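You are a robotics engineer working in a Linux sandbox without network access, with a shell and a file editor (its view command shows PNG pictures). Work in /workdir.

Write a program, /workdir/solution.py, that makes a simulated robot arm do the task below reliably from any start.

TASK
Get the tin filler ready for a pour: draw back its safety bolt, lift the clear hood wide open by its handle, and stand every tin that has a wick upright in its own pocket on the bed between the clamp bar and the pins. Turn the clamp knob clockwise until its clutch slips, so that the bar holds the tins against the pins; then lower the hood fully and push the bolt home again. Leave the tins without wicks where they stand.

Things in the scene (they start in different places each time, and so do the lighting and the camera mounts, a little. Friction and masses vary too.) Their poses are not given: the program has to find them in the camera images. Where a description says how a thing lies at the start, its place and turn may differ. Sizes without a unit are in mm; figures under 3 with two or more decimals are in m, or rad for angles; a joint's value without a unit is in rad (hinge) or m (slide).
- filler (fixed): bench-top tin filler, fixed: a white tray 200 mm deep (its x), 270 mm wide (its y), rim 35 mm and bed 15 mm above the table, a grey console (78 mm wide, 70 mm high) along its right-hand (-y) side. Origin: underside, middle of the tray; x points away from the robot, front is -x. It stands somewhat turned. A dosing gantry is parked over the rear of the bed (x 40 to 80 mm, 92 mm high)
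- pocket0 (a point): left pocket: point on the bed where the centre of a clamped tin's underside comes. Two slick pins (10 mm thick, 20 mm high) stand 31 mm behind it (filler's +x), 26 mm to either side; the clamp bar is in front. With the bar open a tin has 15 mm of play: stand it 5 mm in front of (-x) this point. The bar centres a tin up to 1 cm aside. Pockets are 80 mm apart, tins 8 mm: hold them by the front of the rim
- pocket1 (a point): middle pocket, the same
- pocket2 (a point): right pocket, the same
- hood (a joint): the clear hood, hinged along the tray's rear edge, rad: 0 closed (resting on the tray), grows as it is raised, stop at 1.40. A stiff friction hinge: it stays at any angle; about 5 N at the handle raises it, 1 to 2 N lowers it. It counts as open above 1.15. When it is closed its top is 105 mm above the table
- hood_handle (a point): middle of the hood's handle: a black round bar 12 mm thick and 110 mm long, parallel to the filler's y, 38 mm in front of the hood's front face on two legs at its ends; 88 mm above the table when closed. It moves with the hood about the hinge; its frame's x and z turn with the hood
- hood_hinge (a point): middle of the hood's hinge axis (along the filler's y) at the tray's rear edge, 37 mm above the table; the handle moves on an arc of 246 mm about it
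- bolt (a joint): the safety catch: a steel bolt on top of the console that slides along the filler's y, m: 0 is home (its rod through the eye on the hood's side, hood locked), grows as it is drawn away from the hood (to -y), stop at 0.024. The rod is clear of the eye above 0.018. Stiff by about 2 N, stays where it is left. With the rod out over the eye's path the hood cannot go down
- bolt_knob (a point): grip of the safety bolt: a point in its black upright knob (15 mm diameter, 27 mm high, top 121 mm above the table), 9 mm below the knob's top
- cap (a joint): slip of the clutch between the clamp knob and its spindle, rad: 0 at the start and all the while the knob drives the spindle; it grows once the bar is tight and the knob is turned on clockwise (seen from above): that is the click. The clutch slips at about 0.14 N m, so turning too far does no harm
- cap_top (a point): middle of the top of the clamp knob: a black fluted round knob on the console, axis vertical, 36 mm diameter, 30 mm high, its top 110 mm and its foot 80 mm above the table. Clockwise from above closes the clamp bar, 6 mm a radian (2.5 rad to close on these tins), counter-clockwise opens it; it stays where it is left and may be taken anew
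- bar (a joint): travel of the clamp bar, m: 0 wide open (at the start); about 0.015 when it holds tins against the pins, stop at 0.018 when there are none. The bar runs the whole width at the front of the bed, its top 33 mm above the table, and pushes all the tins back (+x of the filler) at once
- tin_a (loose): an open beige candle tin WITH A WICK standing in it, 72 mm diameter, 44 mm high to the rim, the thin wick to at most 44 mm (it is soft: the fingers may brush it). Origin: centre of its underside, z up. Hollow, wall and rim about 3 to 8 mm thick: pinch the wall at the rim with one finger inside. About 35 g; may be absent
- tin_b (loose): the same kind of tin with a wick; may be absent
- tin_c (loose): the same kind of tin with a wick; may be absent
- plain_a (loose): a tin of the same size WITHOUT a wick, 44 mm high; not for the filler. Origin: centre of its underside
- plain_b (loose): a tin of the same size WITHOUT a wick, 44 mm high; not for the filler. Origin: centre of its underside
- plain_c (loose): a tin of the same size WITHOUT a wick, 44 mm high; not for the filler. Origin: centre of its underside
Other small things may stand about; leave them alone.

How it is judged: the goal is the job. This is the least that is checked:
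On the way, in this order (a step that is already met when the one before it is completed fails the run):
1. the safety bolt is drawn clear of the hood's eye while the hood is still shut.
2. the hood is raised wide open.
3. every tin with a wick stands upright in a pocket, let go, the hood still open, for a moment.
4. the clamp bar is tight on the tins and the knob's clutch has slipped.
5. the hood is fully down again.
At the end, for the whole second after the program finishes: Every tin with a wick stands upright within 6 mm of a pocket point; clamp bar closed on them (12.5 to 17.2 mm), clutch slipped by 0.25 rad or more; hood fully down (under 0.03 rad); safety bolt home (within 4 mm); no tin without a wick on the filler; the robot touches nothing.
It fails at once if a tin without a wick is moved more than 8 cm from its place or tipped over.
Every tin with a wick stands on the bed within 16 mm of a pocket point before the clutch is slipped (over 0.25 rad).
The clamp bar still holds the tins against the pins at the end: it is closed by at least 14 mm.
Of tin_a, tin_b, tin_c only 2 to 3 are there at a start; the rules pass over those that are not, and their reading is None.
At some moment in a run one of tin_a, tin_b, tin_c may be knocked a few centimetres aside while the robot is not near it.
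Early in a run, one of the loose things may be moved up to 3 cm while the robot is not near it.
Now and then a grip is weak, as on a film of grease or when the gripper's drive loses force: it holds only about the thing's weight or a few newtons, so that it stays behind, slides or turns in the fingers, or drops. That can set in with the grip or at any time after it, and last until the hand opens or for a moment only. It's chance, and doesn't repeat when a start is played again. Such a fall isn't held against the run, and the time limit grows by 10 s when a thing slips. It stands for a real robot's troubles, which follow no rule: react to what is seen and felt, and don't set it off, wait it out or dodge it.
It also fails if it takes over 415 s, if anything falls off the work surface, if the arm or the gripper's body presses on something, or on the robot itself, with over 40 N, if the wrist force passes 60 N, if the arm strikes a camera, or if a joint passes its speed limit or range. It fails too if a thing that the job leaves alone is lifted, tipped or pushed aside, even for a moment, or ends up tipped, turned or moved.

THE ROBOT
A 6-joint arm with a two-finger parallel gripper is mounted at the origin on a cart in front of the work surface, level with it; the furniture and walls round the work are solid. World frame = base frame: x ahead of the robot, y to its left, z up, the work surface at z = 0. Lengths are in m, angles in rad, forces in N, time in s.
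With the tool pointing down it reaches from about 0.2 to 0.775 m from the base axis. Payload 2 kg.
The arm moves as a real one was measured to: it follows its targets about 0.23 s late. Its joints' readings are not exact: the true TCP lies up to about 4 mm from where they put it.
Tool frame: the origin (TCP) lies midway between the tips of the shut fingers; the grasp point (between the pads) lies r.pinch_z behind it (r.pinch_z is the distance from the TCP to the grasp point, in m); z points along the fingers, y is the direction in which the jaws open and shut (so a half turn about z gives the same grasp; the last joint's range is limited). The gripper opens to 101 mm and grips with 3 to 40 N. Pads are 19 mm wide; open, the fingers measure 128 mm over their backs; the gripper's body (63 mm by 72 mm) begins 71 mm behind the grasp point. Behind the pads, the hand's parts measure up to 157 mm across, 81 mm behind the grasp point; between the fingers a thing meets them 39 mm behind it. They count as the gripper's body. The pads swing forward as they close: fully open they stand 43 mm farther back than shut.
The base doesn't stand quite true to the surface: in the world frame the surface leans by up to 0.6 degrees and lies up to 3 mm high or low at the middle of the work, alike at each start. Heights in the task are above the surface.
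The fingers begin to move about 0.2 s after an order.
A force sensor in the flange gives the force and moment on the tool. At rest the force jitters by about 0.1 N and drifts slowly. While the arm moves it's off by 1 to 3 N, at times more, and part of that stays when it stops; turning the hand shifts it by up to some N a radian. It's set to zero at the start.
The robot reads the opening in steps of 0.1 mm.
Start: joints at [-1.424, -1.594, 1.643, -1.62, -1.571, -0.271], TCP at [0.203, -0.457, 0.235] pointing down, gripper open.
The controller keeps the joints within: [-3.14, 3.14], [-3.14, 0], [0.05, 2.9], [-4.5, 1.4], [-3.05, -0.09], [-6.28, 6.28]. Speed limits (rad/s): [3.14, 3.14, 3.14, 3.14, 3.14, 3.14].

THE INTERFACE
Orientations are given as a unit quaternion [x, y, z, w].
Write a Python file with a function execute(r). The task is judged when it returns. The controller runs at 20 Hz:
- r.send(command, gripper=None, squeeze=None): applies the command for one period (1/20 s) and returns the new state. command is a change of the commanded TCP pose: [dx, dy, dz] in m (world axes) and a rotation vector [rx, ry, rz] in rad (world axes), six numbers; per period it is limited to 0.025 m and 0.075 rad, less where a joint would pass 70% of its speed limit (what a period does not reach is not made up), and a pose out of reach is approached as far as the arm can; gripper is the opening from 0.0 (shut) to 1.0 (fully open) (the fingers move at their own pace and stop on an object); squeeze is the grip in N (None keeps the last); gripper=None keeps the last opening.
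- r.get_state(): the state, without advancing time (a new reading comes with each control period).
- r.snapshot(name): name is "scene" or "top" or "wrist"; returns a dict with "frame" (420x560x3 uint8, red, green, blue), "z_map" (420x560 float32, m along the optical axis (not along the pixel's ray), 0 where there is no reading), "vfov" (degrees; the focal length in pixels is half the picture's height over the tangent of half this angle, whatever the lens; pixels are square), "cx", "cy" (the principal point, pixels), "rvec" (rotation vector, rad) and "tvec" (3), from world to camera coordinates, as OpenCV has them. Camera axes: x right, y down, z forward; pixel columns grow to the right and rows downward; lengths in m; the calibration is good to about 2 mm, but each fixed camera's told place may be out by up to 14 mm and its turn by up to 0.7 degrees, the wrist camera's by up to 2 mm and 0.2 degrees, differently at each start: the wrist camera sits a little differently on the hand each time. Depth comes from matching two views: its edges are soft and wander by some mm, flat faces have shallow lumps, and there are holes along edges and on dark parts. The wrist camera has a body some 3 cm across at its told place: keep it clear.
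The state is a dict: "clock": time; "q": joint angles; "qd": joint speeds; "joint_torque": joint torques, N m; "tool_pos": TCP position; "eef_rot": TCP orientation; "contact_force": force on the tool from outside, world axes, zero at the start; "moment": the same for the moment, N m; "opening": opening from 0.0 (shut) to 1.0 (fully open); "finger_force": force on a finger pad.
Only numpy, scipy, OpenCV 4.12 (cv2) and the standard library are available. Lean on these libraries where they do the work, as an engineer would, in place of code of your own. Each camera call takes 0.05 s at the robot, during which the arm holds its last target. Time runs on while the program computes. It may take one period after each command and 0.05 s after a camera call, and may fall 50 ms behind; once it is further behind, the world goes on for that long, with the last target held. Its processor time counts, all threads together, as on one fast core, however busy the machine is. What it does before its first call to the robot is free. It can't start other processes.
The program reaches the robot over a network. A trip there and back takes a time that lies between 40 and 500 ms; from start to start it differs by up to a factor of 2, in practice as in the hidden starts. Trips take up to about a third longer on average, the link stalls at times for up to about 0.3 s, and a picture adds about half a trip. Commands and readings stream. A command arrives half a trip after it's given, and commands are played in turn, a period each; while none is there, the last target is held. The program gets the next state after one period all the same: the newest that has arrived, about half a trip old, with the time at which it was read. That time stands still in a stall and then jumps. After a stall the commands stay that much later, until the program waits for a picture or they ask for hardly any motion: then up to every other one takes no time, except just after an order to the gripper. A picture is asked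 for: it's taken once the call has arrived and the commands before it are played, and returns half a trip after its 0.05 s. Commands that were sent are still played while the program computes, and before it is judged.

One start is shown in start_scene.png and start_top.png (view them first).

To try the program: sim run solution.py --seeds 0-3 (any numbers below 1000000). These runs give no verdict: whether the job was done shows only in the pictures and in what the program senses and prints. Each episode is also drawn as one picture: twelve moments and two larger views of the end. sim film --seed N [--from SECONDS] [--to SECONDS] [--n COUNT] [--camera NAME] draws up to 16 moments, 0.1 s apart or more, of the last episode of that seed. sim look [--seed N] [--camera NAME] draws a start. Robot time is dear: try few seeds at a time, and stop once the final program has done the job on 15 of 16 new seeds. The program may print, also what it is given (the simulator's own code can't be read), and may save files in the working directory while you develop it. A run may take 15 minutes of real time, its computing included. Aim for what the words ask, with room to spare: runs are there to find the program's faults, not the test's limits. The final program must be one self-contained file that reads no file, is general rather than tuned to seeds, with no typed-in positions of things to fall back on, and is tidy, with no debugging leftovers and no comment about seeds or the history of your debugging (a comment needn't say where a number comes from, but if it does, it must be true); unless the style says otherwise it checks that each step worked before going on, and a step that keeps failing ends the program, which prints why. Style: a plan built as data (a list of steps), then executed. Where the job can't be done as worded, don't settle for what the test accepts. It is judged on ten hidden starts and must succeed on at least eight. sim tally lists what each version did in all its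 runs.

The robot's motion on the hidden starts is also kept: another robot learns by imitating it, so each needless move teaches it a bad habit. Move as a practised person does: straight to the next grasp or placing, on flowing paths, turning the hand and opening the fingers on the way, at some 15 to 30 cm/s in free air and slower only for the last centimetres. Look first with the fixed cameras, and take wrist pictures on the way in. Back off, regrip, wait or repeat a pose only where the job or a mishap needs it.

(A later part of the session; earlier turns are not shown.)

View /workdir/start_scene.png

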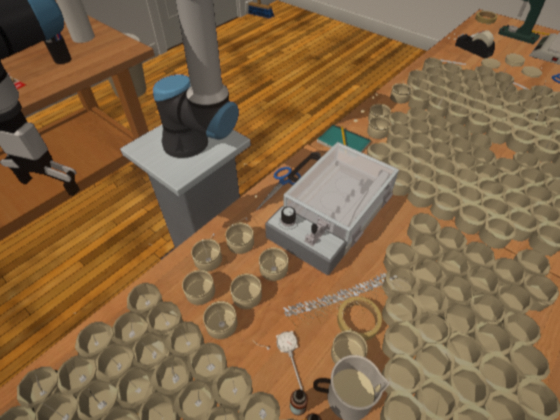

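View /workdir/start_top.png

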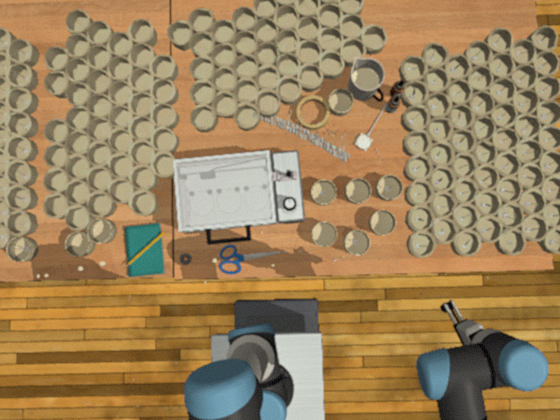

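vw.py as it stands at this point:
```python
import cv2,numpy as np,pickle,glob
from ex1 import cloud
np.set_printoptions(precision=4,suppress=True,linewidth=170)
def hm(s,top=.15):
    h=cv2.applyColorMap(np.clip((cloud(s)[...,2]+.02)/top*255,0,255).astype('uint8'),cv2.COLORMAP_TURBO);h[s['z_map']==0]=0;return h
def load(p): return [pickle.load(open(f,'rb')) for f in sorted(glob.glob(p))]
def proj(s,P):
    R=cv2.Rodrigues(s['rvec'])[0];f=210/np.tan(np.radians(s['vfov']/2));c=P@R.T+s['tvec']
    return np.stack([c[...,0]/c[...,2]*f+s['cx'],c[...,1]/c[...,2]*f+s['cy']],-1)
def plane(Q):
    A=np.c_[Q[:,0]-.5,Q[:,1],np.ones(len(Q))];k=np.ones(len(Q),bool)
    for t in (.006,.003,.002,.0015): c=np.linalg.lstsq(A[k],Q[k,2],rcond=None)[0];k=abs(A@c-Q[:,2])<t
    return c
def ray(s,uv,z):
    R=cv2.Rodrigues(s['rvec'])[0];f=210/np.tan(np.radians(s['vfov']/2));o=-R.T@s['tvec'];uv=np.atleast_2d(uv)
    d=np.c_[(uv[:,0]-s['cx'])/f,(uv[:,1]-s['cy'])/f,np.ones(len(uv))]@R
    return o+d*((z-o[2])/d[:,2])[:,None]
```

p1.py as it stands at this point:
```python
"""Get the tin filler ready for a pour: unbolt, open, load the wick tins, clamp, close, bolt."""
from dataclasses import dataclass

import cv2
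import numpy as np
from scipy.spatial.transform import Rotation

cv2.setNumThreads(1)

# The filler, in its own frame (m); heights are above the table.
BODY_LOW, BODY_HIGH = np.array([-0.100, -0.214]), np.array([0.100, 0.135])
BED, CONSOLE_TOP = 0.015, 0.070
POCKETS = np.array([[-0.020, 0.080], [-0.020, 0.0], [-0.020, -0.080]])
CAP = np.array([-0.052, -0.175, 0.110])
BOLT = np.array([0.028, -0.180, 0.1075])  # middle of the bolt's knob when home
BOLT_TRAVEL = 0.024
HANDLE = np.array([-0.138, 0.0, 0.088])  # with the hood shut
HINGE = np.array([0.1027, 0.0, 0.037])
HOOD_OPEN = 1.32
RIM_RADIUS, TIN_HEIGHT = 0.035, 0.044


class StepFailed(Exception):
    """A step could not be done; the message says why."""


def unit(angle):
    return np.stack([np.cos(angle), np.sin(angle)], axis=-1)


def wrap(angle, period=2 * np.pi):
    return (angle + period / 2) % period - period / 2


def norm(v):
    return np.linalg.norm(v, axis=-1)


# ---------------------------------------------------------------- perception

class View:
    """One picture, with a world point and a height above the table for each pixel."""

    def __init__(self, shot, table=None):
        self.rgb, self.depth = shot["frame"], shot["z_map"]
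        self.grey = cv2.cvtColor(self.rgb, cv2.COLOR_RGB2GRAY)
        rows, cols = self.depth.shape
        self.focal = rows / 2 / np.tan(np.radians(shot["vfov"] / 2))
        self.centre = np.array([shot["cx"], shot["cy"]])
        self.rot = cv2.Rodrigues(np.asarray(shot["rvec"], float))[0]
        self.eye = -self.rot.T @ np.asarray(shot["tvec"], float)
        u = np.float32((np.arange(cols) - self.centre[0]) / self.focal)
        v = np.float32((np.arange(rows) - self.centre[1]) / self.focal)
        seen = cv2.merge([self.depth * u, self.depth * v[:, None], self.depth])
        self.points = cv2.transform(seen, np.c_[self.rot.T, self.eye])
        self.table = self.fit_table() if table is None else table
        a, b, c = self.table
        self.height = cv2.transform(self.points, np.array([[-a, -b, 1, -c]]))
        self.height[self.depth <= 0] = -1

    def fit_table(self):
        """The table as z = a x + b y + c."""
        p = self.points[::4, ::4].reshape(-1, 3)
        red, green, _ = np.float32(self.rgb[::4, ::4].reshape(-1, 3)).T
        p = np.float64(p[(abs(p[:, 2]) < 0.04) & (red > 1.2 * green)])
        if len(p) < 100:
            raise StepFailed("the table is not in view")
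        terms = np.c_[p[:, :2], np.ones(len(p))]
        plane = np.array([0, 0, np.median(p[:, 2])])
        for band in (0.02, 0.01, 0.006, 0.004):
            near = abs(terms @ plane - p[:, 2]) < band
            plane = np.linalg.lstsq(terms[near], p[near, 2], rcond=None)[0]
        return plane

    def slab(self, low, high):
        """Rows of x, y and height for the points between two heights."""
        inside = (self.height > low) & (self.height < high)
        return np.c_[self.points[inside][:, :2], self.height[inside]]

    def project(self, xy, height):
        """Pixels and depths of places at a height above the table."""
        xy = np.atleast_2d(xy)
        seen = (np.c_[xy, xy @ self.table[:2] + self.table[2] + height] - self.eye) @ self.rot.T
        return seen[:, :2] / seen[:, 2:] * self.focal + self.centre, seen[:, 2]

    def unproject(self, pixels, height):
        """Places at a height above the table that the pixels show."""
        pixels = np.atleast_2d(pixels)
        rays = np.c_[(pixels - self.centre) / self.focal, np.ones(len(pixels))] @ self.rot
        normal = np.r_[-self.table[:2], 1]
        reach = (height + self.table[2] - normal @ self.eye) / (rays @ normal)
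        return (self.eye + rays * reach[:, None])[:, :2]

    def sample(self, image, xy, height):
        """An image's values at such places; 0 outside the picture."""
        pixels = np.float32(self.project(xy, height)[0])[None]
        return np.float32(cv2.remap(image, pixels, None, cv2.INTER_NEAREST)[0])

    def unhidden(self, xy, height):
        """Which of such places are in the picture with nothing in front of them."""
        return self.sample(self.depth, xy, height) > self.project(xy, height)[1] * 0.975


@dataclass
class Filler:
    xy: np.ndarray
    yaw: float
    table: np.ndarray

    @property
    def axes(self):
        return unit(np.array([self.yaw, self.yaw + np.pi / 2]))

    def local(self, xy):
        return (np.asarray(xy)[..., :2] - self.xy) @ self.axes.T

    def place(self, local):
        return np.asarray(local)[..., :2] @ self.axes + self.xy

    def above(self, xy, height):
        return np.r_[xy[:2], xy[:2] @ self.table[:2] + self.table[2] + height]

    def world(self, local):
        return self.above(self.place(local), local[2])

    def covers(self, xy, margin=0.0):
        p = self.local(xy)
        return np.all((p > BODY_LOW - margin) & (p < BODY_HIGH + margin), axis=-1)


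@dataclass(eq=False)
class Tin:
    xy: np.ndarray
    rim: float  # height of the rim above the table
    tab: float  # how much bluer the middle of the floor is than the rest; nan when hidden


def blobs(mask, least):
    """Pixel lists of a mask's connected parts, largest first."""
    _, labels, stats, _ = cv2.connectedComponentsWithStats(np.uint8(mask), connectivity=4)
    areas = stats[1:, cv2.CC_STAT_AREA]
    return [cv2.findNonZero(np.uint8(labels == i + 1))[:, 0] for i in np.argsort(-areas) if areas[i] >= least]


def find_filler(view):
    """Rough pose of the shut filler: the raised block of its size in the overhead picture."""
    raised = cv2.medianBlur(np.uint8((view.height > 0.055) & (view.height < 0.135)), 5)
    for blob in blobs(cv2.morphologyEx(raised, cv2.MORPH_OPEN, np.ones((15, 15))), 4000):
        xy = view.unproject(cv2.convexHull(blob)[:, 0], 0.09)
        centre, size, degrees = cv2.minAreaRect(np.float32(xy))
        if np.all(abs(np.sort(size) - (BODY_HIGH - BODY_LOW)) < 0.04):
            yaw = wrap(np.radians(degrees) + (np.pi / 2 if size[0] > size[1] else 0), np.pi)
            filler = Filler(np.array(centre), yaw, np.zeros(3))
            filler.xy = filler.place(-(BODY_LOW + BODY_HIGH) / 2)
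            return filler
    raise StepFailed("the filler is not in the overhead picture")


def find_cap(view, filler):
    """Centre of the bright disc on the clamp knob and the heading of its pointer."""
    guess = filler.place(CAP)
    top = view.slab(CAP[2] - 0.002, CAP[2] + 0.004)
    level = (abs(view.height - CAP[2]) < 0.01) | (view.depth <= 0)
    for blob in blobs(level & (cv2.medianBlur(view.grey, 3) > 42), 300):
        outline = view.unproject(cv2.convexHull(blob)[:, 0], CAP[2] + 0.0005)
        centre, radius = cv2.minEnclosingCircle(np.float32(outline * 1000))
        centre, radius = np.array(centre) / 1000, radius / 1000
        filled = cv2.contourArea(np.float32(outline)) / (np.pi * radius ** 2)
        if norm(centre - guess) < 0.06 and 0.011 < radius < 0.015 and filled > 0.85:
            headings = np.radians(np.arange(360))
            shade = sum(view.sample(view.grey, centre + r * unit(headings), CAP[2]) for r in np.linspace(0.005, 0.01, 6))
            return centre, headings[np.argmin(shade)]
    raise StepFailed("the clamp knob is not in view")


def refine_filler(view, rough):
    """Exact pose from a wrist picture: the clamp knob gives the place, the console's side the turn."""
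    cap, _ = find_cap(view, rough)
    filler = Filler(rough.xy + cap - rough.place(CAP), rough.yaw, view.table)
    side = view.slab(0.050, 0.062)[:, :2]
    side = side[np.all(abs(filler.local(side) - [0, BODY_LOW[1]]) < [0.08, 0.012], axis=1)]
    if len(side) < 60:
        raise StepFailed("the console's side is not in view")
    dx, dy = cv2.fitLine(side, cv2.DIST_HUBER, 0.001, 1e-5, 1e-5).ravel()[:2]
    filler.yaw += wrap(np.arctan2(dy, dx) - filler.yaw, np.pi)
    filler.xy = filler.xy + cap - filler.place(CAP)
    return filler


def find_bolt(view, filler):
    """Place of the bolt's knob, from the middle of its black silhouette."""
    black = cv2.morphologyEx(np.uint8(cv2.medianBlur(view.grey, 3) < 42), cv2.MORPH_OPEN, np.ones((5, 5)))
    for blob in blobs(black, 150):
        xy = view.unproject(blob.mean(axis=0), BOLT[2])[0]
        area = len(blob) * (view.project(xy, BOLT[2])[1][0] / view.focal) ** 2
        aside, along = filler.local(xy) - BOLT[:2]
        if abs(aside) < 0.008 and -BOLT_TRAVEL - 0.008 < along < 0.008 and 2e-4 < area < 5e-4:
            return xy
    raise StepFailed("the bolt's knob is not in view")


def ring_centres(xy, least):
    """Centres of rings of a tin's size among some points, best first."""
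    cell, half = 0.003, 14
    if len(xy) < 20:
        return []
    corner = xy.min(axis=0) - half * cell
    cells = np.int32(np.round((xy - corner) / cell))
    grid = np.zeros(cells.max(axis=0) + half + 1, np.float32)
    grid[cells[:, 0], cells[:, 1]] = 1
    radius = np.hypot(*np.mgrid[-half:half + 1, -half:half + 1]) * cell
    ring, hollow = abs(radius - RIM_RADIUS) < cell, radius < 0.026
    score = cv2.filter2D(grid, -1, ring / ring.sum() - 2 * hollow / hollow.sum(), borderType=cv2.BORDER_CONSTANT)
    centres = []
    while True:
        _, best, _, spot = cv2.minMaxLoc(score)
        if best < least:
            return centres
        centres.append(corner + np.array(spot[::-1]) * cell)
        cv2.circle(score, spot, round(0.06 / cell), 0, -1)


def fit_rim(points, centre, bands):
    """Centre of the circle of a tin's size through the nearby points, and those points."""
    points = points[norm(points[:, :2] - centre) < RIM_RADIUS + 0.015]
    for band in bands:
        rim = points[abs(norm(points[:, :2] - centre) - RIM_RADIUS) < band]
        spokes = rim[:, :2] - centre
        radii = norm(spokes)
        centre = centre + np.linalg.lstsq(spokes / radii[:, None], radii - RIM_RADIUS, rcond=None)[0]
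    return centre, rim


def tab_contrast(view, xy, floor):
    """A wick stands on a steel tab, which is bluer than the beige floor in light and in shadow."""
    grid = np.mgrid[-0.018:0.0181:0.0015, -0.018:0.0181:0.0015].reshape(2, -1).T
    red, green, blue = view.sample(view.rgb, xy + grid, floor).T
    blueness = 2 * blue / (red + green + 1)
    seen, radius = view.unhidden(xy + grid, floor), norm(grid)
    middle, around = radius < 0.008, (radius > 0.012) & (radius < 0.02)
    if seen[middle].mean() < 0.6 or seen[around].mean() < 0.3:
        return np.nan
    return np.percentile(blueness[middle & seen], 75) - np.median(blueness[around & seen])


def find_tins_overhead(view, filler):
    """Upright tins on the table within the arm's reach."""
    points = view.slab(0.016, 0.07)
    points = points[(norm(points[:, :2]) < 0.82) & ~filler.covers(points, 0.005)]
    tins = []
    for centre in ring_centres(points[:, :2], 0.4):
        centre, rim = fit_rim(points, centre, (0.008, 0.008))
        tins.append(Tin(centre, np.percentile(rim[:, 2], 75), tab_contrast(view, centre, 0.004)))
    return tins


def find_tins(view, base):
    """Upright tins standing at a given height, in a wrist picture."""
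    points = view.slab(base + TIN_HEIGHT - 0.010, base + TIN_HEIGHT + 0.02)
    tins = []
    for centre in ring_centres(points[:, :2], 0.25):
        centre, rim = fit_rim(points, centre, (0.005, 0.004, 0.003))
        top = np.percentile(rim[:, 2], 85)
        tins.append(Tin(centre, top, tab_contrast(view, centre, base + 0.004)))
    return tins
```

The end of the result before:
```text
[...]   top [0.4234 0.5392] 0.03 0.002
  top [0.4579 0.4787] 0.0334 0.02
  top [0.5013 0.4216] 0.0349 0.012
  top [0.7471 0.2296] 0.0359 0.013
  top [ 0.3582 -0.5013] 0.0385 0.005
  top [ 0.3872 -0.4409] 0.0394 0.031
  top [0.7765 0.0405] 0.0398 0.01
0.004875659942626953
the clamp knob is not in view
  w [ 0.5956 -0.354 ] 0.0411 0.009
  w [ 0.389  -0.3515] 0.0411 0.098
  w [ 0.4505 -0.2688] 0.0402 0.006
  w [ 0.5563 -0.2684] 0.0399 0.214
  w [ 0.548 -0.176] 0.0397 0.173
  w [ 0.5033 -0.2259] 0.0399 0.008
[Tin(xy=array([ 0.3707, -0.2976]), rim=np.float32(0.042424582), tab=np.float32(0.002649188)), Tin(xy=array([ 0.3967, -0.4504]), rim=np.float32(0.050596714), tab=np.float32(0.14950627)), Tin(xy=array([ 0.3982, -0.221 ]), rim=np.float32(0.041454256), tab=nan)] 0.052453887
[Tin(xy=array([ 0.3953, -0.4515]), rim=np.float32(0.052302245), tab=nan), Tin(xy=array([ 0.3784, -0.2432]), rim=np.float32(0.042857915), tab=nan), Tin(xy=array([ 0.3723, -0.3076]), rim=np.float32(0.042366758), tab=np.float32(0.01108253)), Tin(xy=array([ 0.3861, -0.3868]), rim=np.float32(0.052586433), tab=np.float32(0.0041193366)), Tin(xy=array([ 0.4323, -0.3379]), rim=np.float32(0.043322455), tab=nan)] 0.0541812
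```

```bash
cd /workdir; cat > t2.py <<'E'
from vw import *
from p1 import *
ims=[];row=[]
for d in load('data/e_*'):
    v=View(d['top']);f=find_filler(v);print('--')
    for n,lo in(('top',.009),('scene',.022)):
        v=View(d[n]);p=v.slab(lo,.07);p=p[(norm(p[:,:2])<.8)&(p[:,1]<0)&(p[:,1]>-.5)&~f.covers(p,.005)]
        o=[]
        for c in ring_centres(p[:,:2],.25):
            c,rim=fit_rim(p,c,(.008,.008));o.append([*c,np.percentile(rim[:,2],75),tab_contrast(v,c,.004),len(rim)])
        print(n);print(np.array(sorted(o,key=lambda a:a[2]))[:8])
    w=View(d['w'][3]);u,vv=w.project(f.place(CAP),.11)[0][0].astype(int)
    c=w.grey[vv-60:vv+60,u-170:u+50];row.append(cv2.resize(cv2.applyColorMap(np.clip(c*2.,0,255).astype('uint8'),cv2.COLORMAP_TURBO),None,fx=3,fy=3,interpolation=0))
cv2.imwrite('a.png',np.vstack([np.hstack(row[i:i+2]) for i in (0,2,4)]))
E
python3 t2.py
```

View /workdir/a.png

```text
--
top
[[  0.3827  -0.2366   0.0164   0.1637 228.    ]
 [  0.6197  -0.2327   0.0165   0.0077  90.    ]
 [  0.3803  -0.3022   0.0166   0.0183  89.    ]
 [  0.5691  -0.1835   0.0167   0.0019 195.    ]
 [  0.5758  -0.2861   0.0174   0.1457 215.    ]
 [  0.6388  -0.2974   0.0184   0.016  113.    ]
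 [  0.4392  -0.3343   0.0186   0.0031 279.    ]
 [  0.6284  -0.3609   0.0196   0.0063 273.    ]]
scene
[[  0.6155  -0.3577   0.0302   0.0024 286.    ]
 [  0.3707  -0.2354   0.0316   0.1479 230.    ]
 [  0.5581  -0.2859   0.0322   0.1772 288.    ]
 [  0.4237  -0.3321   0.0326   0.0014 284.    ]
 [  0.5558  -0.1795   0.0328   0.0009 278.    ]
 [  0.4666  -0.3816   0.0402   0.0078 177.    ]
 [  0.5624  -0.3955   0.042   -0.0022 240.    ]
 [  0.3962  -0.4472   0.0431      nan 662.    ]]
--
top
[[  0.655   -0.1534   0.0133   0.0082  98.    ]
 [  0.553   -0.2066   0.0157   0.016   90.    ]
 [  0.3845  -0.2036   0.0158   0.0045 183.    ]
 [  0.5843  -0.1488   0.0163   0.004  199.    ]
 [  0.4902  -0.222    0.0169   0.1462 219.    ]
 [  0.3599  -0.2788   0.0177   0.0087 221.    ]
 [  0.5381  -0.3123   0.0193   0.1659 249.    ]
 [  0.7716  -0.1369   0.0215   0.022  205.    ]]
scene
[[  0.7863  -0.1531   0.0257   0.0113  89.    ]
 [  0.3742  -0.2959   0.0302   0.002  224.    ]
 [  0.554   -0.3293   0.0305   0.1807 253.    ]
 [  0.5009  -0.2381   0.0312   0.1723 274.    ]
 [  0.3997  -0.2201   0.0318   0.0019 268.    ]
 [  0.44    -0.273    0.0318   0.0033 145.    ]
 [  0.5947  -0.1671   0.0322   0.0036 245.    ]
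 [  0.58    -0.3947   0.0419   0.0129 251.    ]]
--
top
[[  0.4253  -0.1915   0.013    0.1508 117.    ]
 [  0.503   -0.2286   0.0163   0.0191 100.    ]
 [  0.3726  -0.2992   0.0164   0.0125 199.    ]
 [  0.5423  -0.2807   0.0168   0.009  225.    ]
 [  0.4351  -0.374    0.0175   0.0103 262.    ]
 [  0.6091  -0.2827   0.0176   0.0008 100.    ]
 [  0.6208  -0.3487   0.0177   0.1364 209.    ]
 [  0.373   -0.3619   0.0179   0.0133 105.    ]]
scene
[[  0.7845  -0.1514   0.0247   0.0091 100.    ]
 [  0.3738  -0.2858   0.0307   0.0038 240.    ]
 [  0.4231  -0.1812   0.0311   0.1524 233.    ]
 [  0.5507  -0.3318   0.0311   0.0021 123.    ]
 [  0.6168  -0.3317   0.0313   0.1819 296.    ]
 [  0.4343  -0.3592   0.0316   0.0008 306.    ]
 [  0.5501  -0.1797   0.0321   0.1853 265.    ]
 [  0.5402  -0.2658   0.0327   0.0042 275.    ]]
--
top
[[  0.6127  -0.2336   0.0148   0.0074  87.    ]
 [  0.4437  -0.1747   0.0152   0.1698 145.    ]
 [  0.5798  -0.1755   0.0155   0.0057 184.    ]
 [  0.5553  -0.264    0.0164   0.0071 237.    ]
 [  0.461   -0.2351   0.0173   0.0173 108.    ]
 [  0.5697  -0.3475   0.0174   0.0039 238.    ]
 [  0.4015  -0.2561   0.0189   0.1819 214.    ]
 [  0.7923  -0.1482   0.0223   0.0079 160.    ]]
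scene
[[  0.7765  -0.144    0.0245   0.0128  87.    ]
 [  0.5363  -0.2579   0.0312   0.0123 281.    ]
 [  0.552   -0.3385   0.0314   0.0082 283.    ]
 [  0.3848  -0.2516   0.0315   0.1563 251.    ]
 [  0.5594  -0.1697   0.0315   0.0155 249.    ]
 [  0.4299  -0.1679   0.0317   0.1762 209.    ]
 [  0.5057  -0.3827   0.0424   0.0479 250.    ]
 [  0.4005  -0.4402   0.0435      nan 636.    ]]
--
top
[[  0.4204  -0.1759   0.0135   0.0297 115.    ]
 [  0.5025  -0.1607   0.0145   0.0502 143.    ]
 [  0.5529  -0.2824   0.0163   0.0256 164.    ]
 [  0.4529  -0.3137   0.0174   0.0279 207.    ]
 [  0.7836  -0.1574   0.0187   0.0296 157.    ]
 [  0.5625  -0.3592   0.0191   0.0193 238.    ]
 [  0.6199  -0.3884   0.029    0.0195 142.    ]
 [  0.5008  -0.3957   0.0327   0.0191 163.    ]]
scene
[[  0.784   -0.1602   0.0242   0.0154  75.    ]
 [  0.5543  -0.2812   0.0307   0.0018 279.    ]
 [  0.5663  -0.3616   0.031    0.0018 295.    ]
 [  0.4572  -0.3178   0.0311  -0.0048 303.    ]
 [  0.5029  -0.1659   0.0318   0.2147 272.    ]
 [  0.4222  -0.1819   0.032    0.1933 269.    ]
 [  0.5452  -0.2162   0.032    0.0087 135.    ]
 [  0.5079  -0.4003   0.0424   0.0281 241.    ]]
--
top
[[  0.5369  -0.1708   0.0156   0.0419 201.    ]
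 [  0.4923  -0.2214   0.0158   0.0135  98.    ]
 [  0.4261  -0.1721   0.0165   0.0207 231.    ]
 [  0.4374  -0.2625   0.017    0.0126 194.    ]
 [  0.4841  -0.1302   0.0176   0.0028 120.    ]
 [  0.5465  -0.2632   0.0178   0.0525 240.    ]
 [  0.3759  -0.2794   0.0181  -0.0035  99.    ]
 [  0.609   -0.2859   0.0185   0.0069  90.    ]]
scene
[[  0.5343  -0.1757   0.0314   0.1733 242.    ]
 [  0.5837  -0.3539   0.0315   0.0075 297.    ]
 [  0.4262  -0.1779   0.0316  -0.002  246.    ]
 [  0.4373  -0.2685   0.0316  -0.002  248.    ]
 [  0.5447  -0.2676   0.0316   0.1679 261.    ]
 [  0.3777  -0.3526   0.0322   0.1762 268.    ]
 [  0.8111  -0.025    0.0399   0.0093 152.    ]
 [  0.4261  -0.3966   0.0422   0.0037 263.    ]]
```

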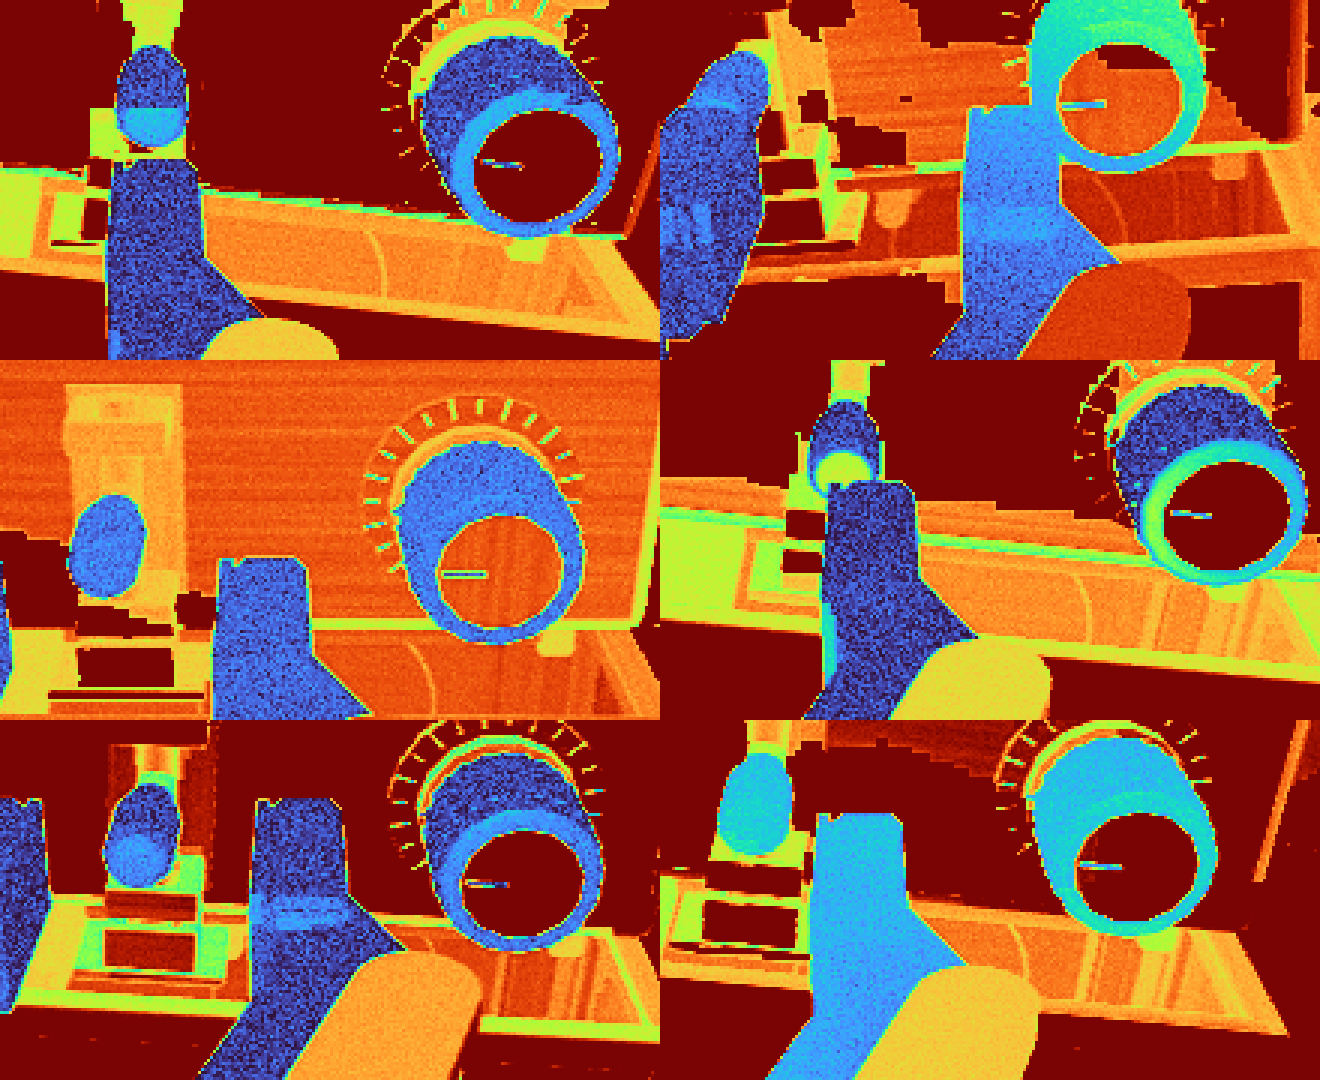

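```bash
cd /workdir; python3 - <<'E'
s=open('p1.py').read()
a=s.index('def find_cap');b=s.index('def refine_filler')
s=s[:a]+'''def find_cap(view, filler):
    """Centre of the bright disc on the clamp knob and the heading of its pointer."""
    guess = np.float32(filler.place(CAP))
    near = cv2.inRange(view.points, np.r_[guess - 0.06, CAP[2] - 0.02], np.r_[guess + 0.06, CAP[2] + 0.02])
    grey = cv2.medianBlur(view.grey, 3) & cv2.dilate(near, np.ones((9, 9)))
    for threshold in (80, 100, 65, 125, 50, 155):
        for blob in blobs(grey > threshold, 300):
            outline = np.float32(view.unproject(cv2.convexHull(blob)[:, 0], CAP[2] + 0.0005) * 1000)
            centre, radius = cv2.minEnclosingCircle(outline)
            if 12 < radius < 15 and cv2.contourArea(outline) > 0.87 * np.pi * radius ** 2:
                centre, headings = np.array(centre) / 1000, np.radians(np.arange(360))
                shade = sum(view.sample(view.grey, centre + r * unit(headings), CAP[2])
                            for r in np.linspace(0.005, 0.011, 7))
                return centre, headings[np.argmin(shade)]
    raise StepFailed("the clamp knob is not in view")


'''+s[b:]
a=s.index('def find_bolt');b=s.index('def ring_centres')
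s=s[:a]+'''def bolt_travel(view, filler):
    """How far the bolt is drawn, from the top of its knob."""
    top = filler.local(view.slab(BOLT[2] - 0.005, BOLT[2] + 0.004)) - BOLT[:2]
    top = top[np.all(abs(top + [0, BOLT_TRAVEL / 2]) < [0.009, 0.026], axis=1)]
    if len(top) < 30:
        raise StepFailed("the bolt's knob is not in view")
    return -np.percentile(top[:, 1], [3, 97]).mean()


def handle_at(angle):
    """Middle of the handle in the filler's frame at a hood angle."""
    return HINGE + Rotation.from_euler("y", angle).apply(HANDLE - HINGE)


def hood_angle(view, filler):
    """The hood's angle: the one that lays the most points on the handle's bar."""
    points = view.slab(HANDLE[2] - 0.01, 0.30)
    local = filler.local(points)
    profile = np.c_[local[:, 0], points[:, 2]]
    on_arc = abs(norm(profile - HINGE[::2]) - norm(HANDLE - HINGE)) < 0.01
    profile = profile[on_arc & (abs(abs(local[:, 1]) - 0.034) < 0.012)]
    angles = np.arange(-0.04, 1.45, 0.004)
    bar_tops = handle_at(angles)[:, ::2] + [0, 0.005]
    votes = np.exp(-(norm(profile[::2, None] - bar_tops) / 0.007) ** 2).sum(axis=0)
    if votes.max() < 15:
        raise StepFailed("the hood's handle is not in view")
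    return angles[np.argmax(votes)]


'''+s[b:]
s=s.replace("BOLT = np.array([0.028, -0.180, 0.1075])  # middle of the bolt's knob when home","BOLT = np.array([0.028, -0.179, 0.121])  # top of the bolt's knob when home")
a=s.index('def find_tins_overhead')
s=s[:a]+'''def find_tins(view, base, rim_seen=0.041, region=None):
    """Upright tins standing on a base; rim_seen is how high this camera's soft depth shows a rim."""
    points = view.slab(base + rim_seen - 0.009, base + rim_seen + 0.02)
    points = points[norm(points[:, :2]) < 0.82]
    tins = []
    for centre in ring_centres(points[:, :2], 0.25):
        centre, rim = fit_rim(points, centre, (0.007, 0.005, 0.004))
        top = np.percentile(rim[:, 2], 85) - rim_seen
        red, green, _ = view.sample(view.rgb, centre + 0.015 * unit(np.arange(0, 6.2, 0.2)), base + 0.02).T
        if abs(top - base) < 0.006 and np.median(red / (green + 1)) < 1.2:
            tins.append(Tin(centre, top + TIN_HEIGHT, tab_contrast(view, centre, base + 0.004)))
    return tins
'''
s=s.replace("round(0.06 / cell)","round(0.066 / cell)")
open('p1.py','w').write(s)
E
cat > p2.py <<'E'


# -------------------------------------------------------------------- motion

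PERIOD = 0.05
FAST, SLOW = 0.28, 0.06  # m/s in free air and on the last centimetres
ACCELERATION = 0.8
TURN_LEVER = 0.21  # m of path that one radian of turning counts as
JAW_SPAN = 0.101
FORCE_LIMIT = 35.0


def pad_setback(gap):
    """How far the fingertips stand behind the TCP at an opening."""
    return 0.055 * (1 - np.sqrt(1 - (0.06 + gap / 0.11) ** 2))


def trajectory(start, legs, rounding):
    """A pose for each period along legs of (pose, speed), with rounded corners and eased ends."""
    scale = np.array([1, 1, 1, TURN_LEVER, TURN_LEVER])
    corners, speeds = [start * scale], []
    for pose, speed in legs:
        if norm(pose * scale - corners[-1]) > 1e-5:
            corners.append(pose * scale)
            speeds.append(speed)
    if not speeds:
        return []
    sides = np.diff(corners, axis=0)
    lengths = norm(sides)
    cuts = np.r_[0, np.minimum(rounding, 0.48 * np.minimum(lengths[:-1], lengths[1:])), 0]
    ways = sides / lengths[:, None]
    u = np.linspace(0, 1, 20, endpoint=False)[:, None]
    path, limit = [], []
    for i, speed in enumerate(speeds):
        first, last = corners[i] + cuts[i] * ways[i], corners[i + 1] - cuts[i + 1] * ways[i]
        path.append(first + u * (last - first))
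        limit.append(np.full(len(u), speed))
        if i + 1 < len(speeds):
            after = corners[i + 1] + cuts[i + 1] * ways[i + 1]
            path.append((1 - u) ** 2 * last + 2 * u * (1 - u) * corners[i + 1] + u ** 2 * after)
            limit.append(np.linspace(speed, speeds[i + 1], len(u)))
    path, limit = np.vstack(path + [corners[-1]]), np.concatenate(limit + [[0.0]])
    steps = norm(np.diff(path, axis=0))
    bends = norm(np.diff(np.diff(path, axis=0) / steps[:, None], axis=0)) / np.maximum(steps[1:], steps[:-1])
    limit[0], limit[1:-1] = 0, np.minimum(limit[1:-1], np.sqrt(1.5 * ACCELERATION / (bends + 1e-9)))
    gain = 2 * ACCELERATION * np.r_[0, np.cumsum(steps)]
    rising = np.minimum.accumulate(limit ** 2 - gain) + gain
    falling = np.minimum.accumulate((limit ** 2 + gain)[::-1])[::-1] - gain
    speed = np.sqrt(np.maximum(np.minimum(rising, falling), 0))
    times = np.r_[0, np.cumsum(2 * steps / (speed[1:] + speed[:-1]))]
    ticks = np.linspace(0, times[-1], int(np.ceil(times[-1] / PERIOD)) + 1)[1:]
    return np.column_stack([np.interp(ticks, times, column) for column in path.T]) / scale


class Arm:
    """The arm's commanded pose is x, y, z, heading of the tool's x, and lean about the tool's x."""

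    def __init__(self, robot):
        self.robot = robot
        self.state = robot.get_state()
        self.turn = Rotation.from_quat(self.state["eef_rot"])
        self.pose = np.r_[self.position, self.turn.as_euler("ZYX")[0], 0]
        self.order = {}

    @property
    def position(self):
        return np.array(self.state["tool_pos"])

    @property
    def force(self):
        return np.array(self.state["contact_force"])

    @property
    def gap(self):
        return self.state["opening"] * JAW_SPAN

    def jaws(self, gap, squeeze=None):
        """Order the fingers; the order goes out with the next command."""
        self.order = {"gripper": gap / JAW_SPAN, "squeeze": squeeze}

    def command(self, pose):
        turn = Rotation.from_euler("ZX", [pose[3], np.pi + pose[4]])
        change = np.r_[pose[:3] - self.pose[:3], (turn * self.turn.inv()).as_rotvec()]
        self.state = self.robot.send(change, **self.order)
        self.pose, self.turn, self.order = np.array(pose), turn, {}

    def move(self, *legs, until=None, rounding=0.06):
        """Follow legs of (pose, speed); True if until() cut the move short."""
        for pose in trajectory(self.pose, legs, rounding):
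            self.command(pose)
            if norm(self.force) > FORCE_LIMIT:
                raise StepFailed("the hand met too much resistance")
            if until and until():
                return True
        return False

    def wait(self, done, seconds=2.0):
        for _ in range(round(seconds / PERIOD)):
            self.command(self.pose)
            if done():
                return True
        return False

    def grip(self, squeeze):
        """Shut the fingers and return the width of what they hold."""
        start, gaps = self.gap, {}

        def shut():
            gaps[self.state["clock"]] = self.gap
            recent = list(gaps.values())[-3:]
            return len(recent) == 3 and np.ptp(recent) < 0.0004 and self.gap < start - 0.002

        self.jaws(0, squeeze)
        self.wait(shut)
        return self.gap

    def release(self, gap):
        clear = min(self.gap + 0.004, gap - 0.001)
        self.jaws(gap)
        if not self.wait(lambda: self.gap > clear):
            raise StepFailed("the fingers do not open")

    def raised(self, rise):
        return raised(self.pose, rise)


def raised(pose, rise):
    return pose + [0, 0, rise, 0, 0]
E
cat > p3.py <<'E'

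def execute(r):
    arm=Arm(r)
    top=View(r.snapshot('top'));f=find_filler(top)
    sc=View(r.snapshot('scene'));tins=find_tins(sc,0,.034);print(tins)
    def pose(l,lean=0): return np.r_[f.world(np.array(l)),side+f.yaw,lean]
    def look(): return View(r.snapshot('wrist'),f.table)
    side=-np.pi/2
    arm.move((pose([.01,-.195,.16]),FAST))
    w=View(r.snapshot('wrist'));f=refine_filler(w,f);print(f,bolt_travel(w,f))
    def bolt(a,b,pre=()):
        mark('bolt');arm.jaws(.036)
        p=pose(BOLT+[0,-a,-.021]);arm.move(*pre,(raised(p,.035),FAST),(p,SLOW))
        print('bolt gap',arm.grip(10));mark('slide')
        arm.move((pose(BOLT+[0,-b,-.021]),.05));arm.wait(lambda:norm(arm.position-arm.pose[:3])<.002,1)
        arm.release(.036);print('bolt',bolt_travel(look(),f))
    def hp(a,depth):
        lean=(-.35+.5*a/HOOD_OPEN)
        return pose(handle_at(a)+depth*np.array([-np.sin(lean),0,-np.cos(lean)]),lean*np.sin(side))
    def hood(a,b,sq,pre):
        mark('hood');arm.move(*pre,(hp(a,-.03),FAST));a=hood_angle(look(),f);print('hood',a)
        arm.move((hp(a,.017),.1));print('gap',arm.grip(sq));mark('swing')
        arm.move(*[(hp(t,.017),.12 if t>.1 else .05) for t in np.linspace(a,b,20)[1:]]);arm.wait(lambda:norm(arm.position-arm.pose[:3])<.002,1)
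        arm.release(.034);print('hood',hood_angle(look(),f))
    bolt(0,.025)
    hood(0,HOOD_OPEN,20,[(arm.raised(.055),FAST),(pose([-.12,-.03,.145]),FAST)])
    pre=[(hp(HOOD_OPEN,-.035),FAST),(pose([.0,-.13,.3]),FAST)]
    wick=[t for t in tins if t.tab>.07]
    for t,pk in zip(wick,POCKETS[-len(wick):]):
        mark('tin');arm.jaws(.024)
        g=lambda t:np.r_[f.above(t.xy-.034*f.axes[0],.028),side+f.yaw,0]
        arm.move(*pre,(raised(g(t),.11),FAST),(raised(g(t),.06),FAST))
        t=min(find_tins(look(),0),key=lambda u:norm(u.xy-t.xy));print(t)
        arm.move((raised(g(t),.028),FAST),(g(t),SLOW));print('gap',arm.grip(20));mark('carry')
        p=pose([pk[0]-.005-.034,pk[1],.028+BED+.0005])
        arm.move((arm.raised(.145),FAST),(pose([-.06,-.2,.173]),FAST),(raised(p,.125),FAST),(raised(p,.045),FAST));look()
        arm.move((p,SLOW));arm.wait(lambda:norm(arm.position-arm.pose[:3])<.002,1);print('gap',arm.gap)
        arm.release(.02);print([(f.local(u.xy),u.rim) for u in find_tins(look(),BED)])
        pre=[(arm.raised(.1),FAST),(pose([-.06,-.2,.145]),FAST)]
    mark('cap');r.snapshot('top');p=pose(CAP-[0,0,.025]);arm.move(pre[0]);arm.jaws(.056);arm.move((raised(p,.06),FAST));r.snapshot('top');r.snapshot('scene')
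    look()
    arm.move((p,.08));print('gap',arm.grip(20));mark('turn')
    arm.move((p-[0,0,0,3.3,0],.25));arm.wait(lambda:False,.6);arm.release(.056);look();side-=np.pi
    arm.move((arm.raised(.05),FAST));look();arm.jaws(.036)
    hood(HOOD_OPEN,-.01,10,[(pose([-.05,-.15,.3]),FAST),(hp(HOOD_OPEN,-.05),FAST)])
    bolt(.024,-.001,[(hp(0,-.06),FAST),(pose(BOLT+[0,-.024,.03]),FAST)])
    arm.move((arm.raised(.06),FAST))
E
cat > dev.py <<'E'

import pickle as _pk, time as _t, traceback as _tb
np.set_printoptions(precision=4,suppress=True,legacy='1.25')
_L={'log':[],'shots':[],'marks':[]}
def mark(n): _L['marks'].append((n,len(_L['log']),len(_L['shots'])))
class _R:
    def __init__(s,r): s.r=r;s.pinch_z=r.pinch_z;s.p=np.array(r.get_state()['tool_pos'])
    def get_state(s): return s.r.get_state()
    def send(s,c,**k):
        st=s.r.send(c,**k);s.p=s.p+c[:3];_L['log'].append((s.p,st));return st
    def snapshot(s,n):
        d=s.r.snapshot(n);_L['shots'].append(dict(d,name=n,i=len(_L['log'])));return d
_ex=execute
def execute(r):
    try: _ex(_R(r))
    except Exception: print(_tb.format_exc()[-700:])
    n='data/r_%d.pkl'%(int(abs(_L['shots'][0]['tvec'][0])*1e7)%100000);print(n);_pk.dump(_L,open(n,'wb'))
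E
cat p1.py p2.py p3.py dev.py > run.py; sim run run.py --seeds 0-1
```

```text
seed 0: ran (57.62 s)
  peaks (forces smoothed over 0.04 s; joint_speed as a share of its limit): {'wrist_N': 34.68, 'joint_speed': 0.43}
  printed:
    [Tin(xy=array([ 0.4241, -0.3322]), rim=0.04441311, tab=0.0008677244), Tin(xy=array([ 0.6158, -0.3581]), rim=0.042073794, tab=0.002952516), Tin(xy=array([ 0.5585, -0.2865]), rim=0.044242356, tab=0.1770919), Tin(xy=array([ 0.5561, -0.1803]), rim=0.043941632, tab=0.00024974346), Tin(xy=array([ 0.371 , -0.2359]), rim=0.043221656, tab=0.14796257), Tin(xy=array([0.4602, 0.4744]), rim=0.04749099, tab=nan), Tin(xy=array([0.4318, 0.5359]), rim=0.04603392, tab=nan)]
    Filler(xy=array([0.5623, 0.0921]), yaw=-0.1283058375120163, table=array([ 0.0036, -0.0052,  0.0001])) 0.0017018432854128975
    bolt gap 0.035965218253968256
    bolt 0.024577453569760738
    hood -3.469446951953614e-17
    gap 0.01070720238095238
    hood 1.3119999999999987
    Tin(xy=array([ 0.5677, -0.289 ]), rim=0.043536607, tab=0.16832334)
    gap 0.003569067460317461
    gap 0.003569067460317461
    [(array([-0.027 ,  0.0003]), 0.059896726)]
    Tin(xy=array([ 0.3785, -0.2413]), rim=0.045280043, tab=0.16285533)
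    gap 0.003431795634920635
    gap 0.0032945238095238097
    [(array([-0.0278, -0.0806]), 0.06000052)]
    gap 0.03527885912698413
    hood 1.3239999999999987
    gap 0.011256289682539682
    hood 0.003999999999999962
    bolt gap 0.014001726190476191
    bolt 0.000659252413652995
    data/r_86570.pkl
seed 1: ran (12.61 s, 0.06 s of it while the program computed)
  peaks (forces smoothed over 0.04 s; joint_speed as a share of its limit): {'wrist_N': 39.38, 'joint_speed': 0.34}
  printed:
    [Tin(xy=array([ 0.4003, -0.2208]), rim=0.04383118, tab=0.0002849102), Tin(xy=array([ 0.5012, -0.2389]), rim=0.042975195, tab=0.17226708), Tin(xy=array([ 0.5951, -0.1675]), rim=0.043551072, tab=0.0036389232), Tin(xy=array([ 0.5545, -0.33  ]), rim=0.042397186, tab=0.18066263), Tin(xy=array([ 0.3745, -0.2959]), rim=0.041908477, tab=0.002006352), Tin(xy=array([0.4671, 0.4673]), rim=0.048139535, tab=nan), Tin(xy=array([0.4314, 0.5275]), rim=0.043994363, tab=nan)]
    Filler(xy=array([0.5603, 0.1281]), yaw=0.07710877805948257, table=array([ 0.001 , -0.004 ,  0.0003])) 0.0017095587386385057
    bolt gap 0.035965218253968256
    bolt 0.025154475557215276
    hood -3.469446951953614e-17
    gap 0.010981746031746032
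    un.py", line 464, in execute
        try: _ex(_R(r))
             ~~~^^^^^^^
      File "/workdir/run.py", line 428, in execute
        hood(0,HOOD_OPEN,20,[(arm.raised(.055),FAST),(pose([-.12,-.03,.145]),FAST)])
        ~~~~^^^^^^^^^^^^^^^^^^^^^^^^^^^^^^^^^^^^^^^^^^^^^^^^^^^^^^^^^^^^^^^^^^^^^^^^
      File "/workdir/run.py", line 425, in hood
        arm.move(*[(hp(t,.017),.12 if t>.1 else .05) for t in np.linspace(a,b,20)[1:]]);arm.wait(lambda:norm(arm.position-arm.pose[:3])<.002,1)
        ~~~~~~~~^^^^^^^^^^^^^^^^^^^^^^^^^^^^^^^^^^^^^^^^^^^^^^^^^^^^^^^^^^^^^^^^^^^^^^^
      File "/workdir/run.py", line 366, in move
        raise StepFailed("the hand met too much resistance")
    program.StepFailed: the hand met too much resistance
    
    data/r_87040.pkl
seed 0 drawn, picture: /workdir/pics/film_10_0.png
seed 1 drawn, picture: /workdir/pics/film_10_1.png
2 run
```

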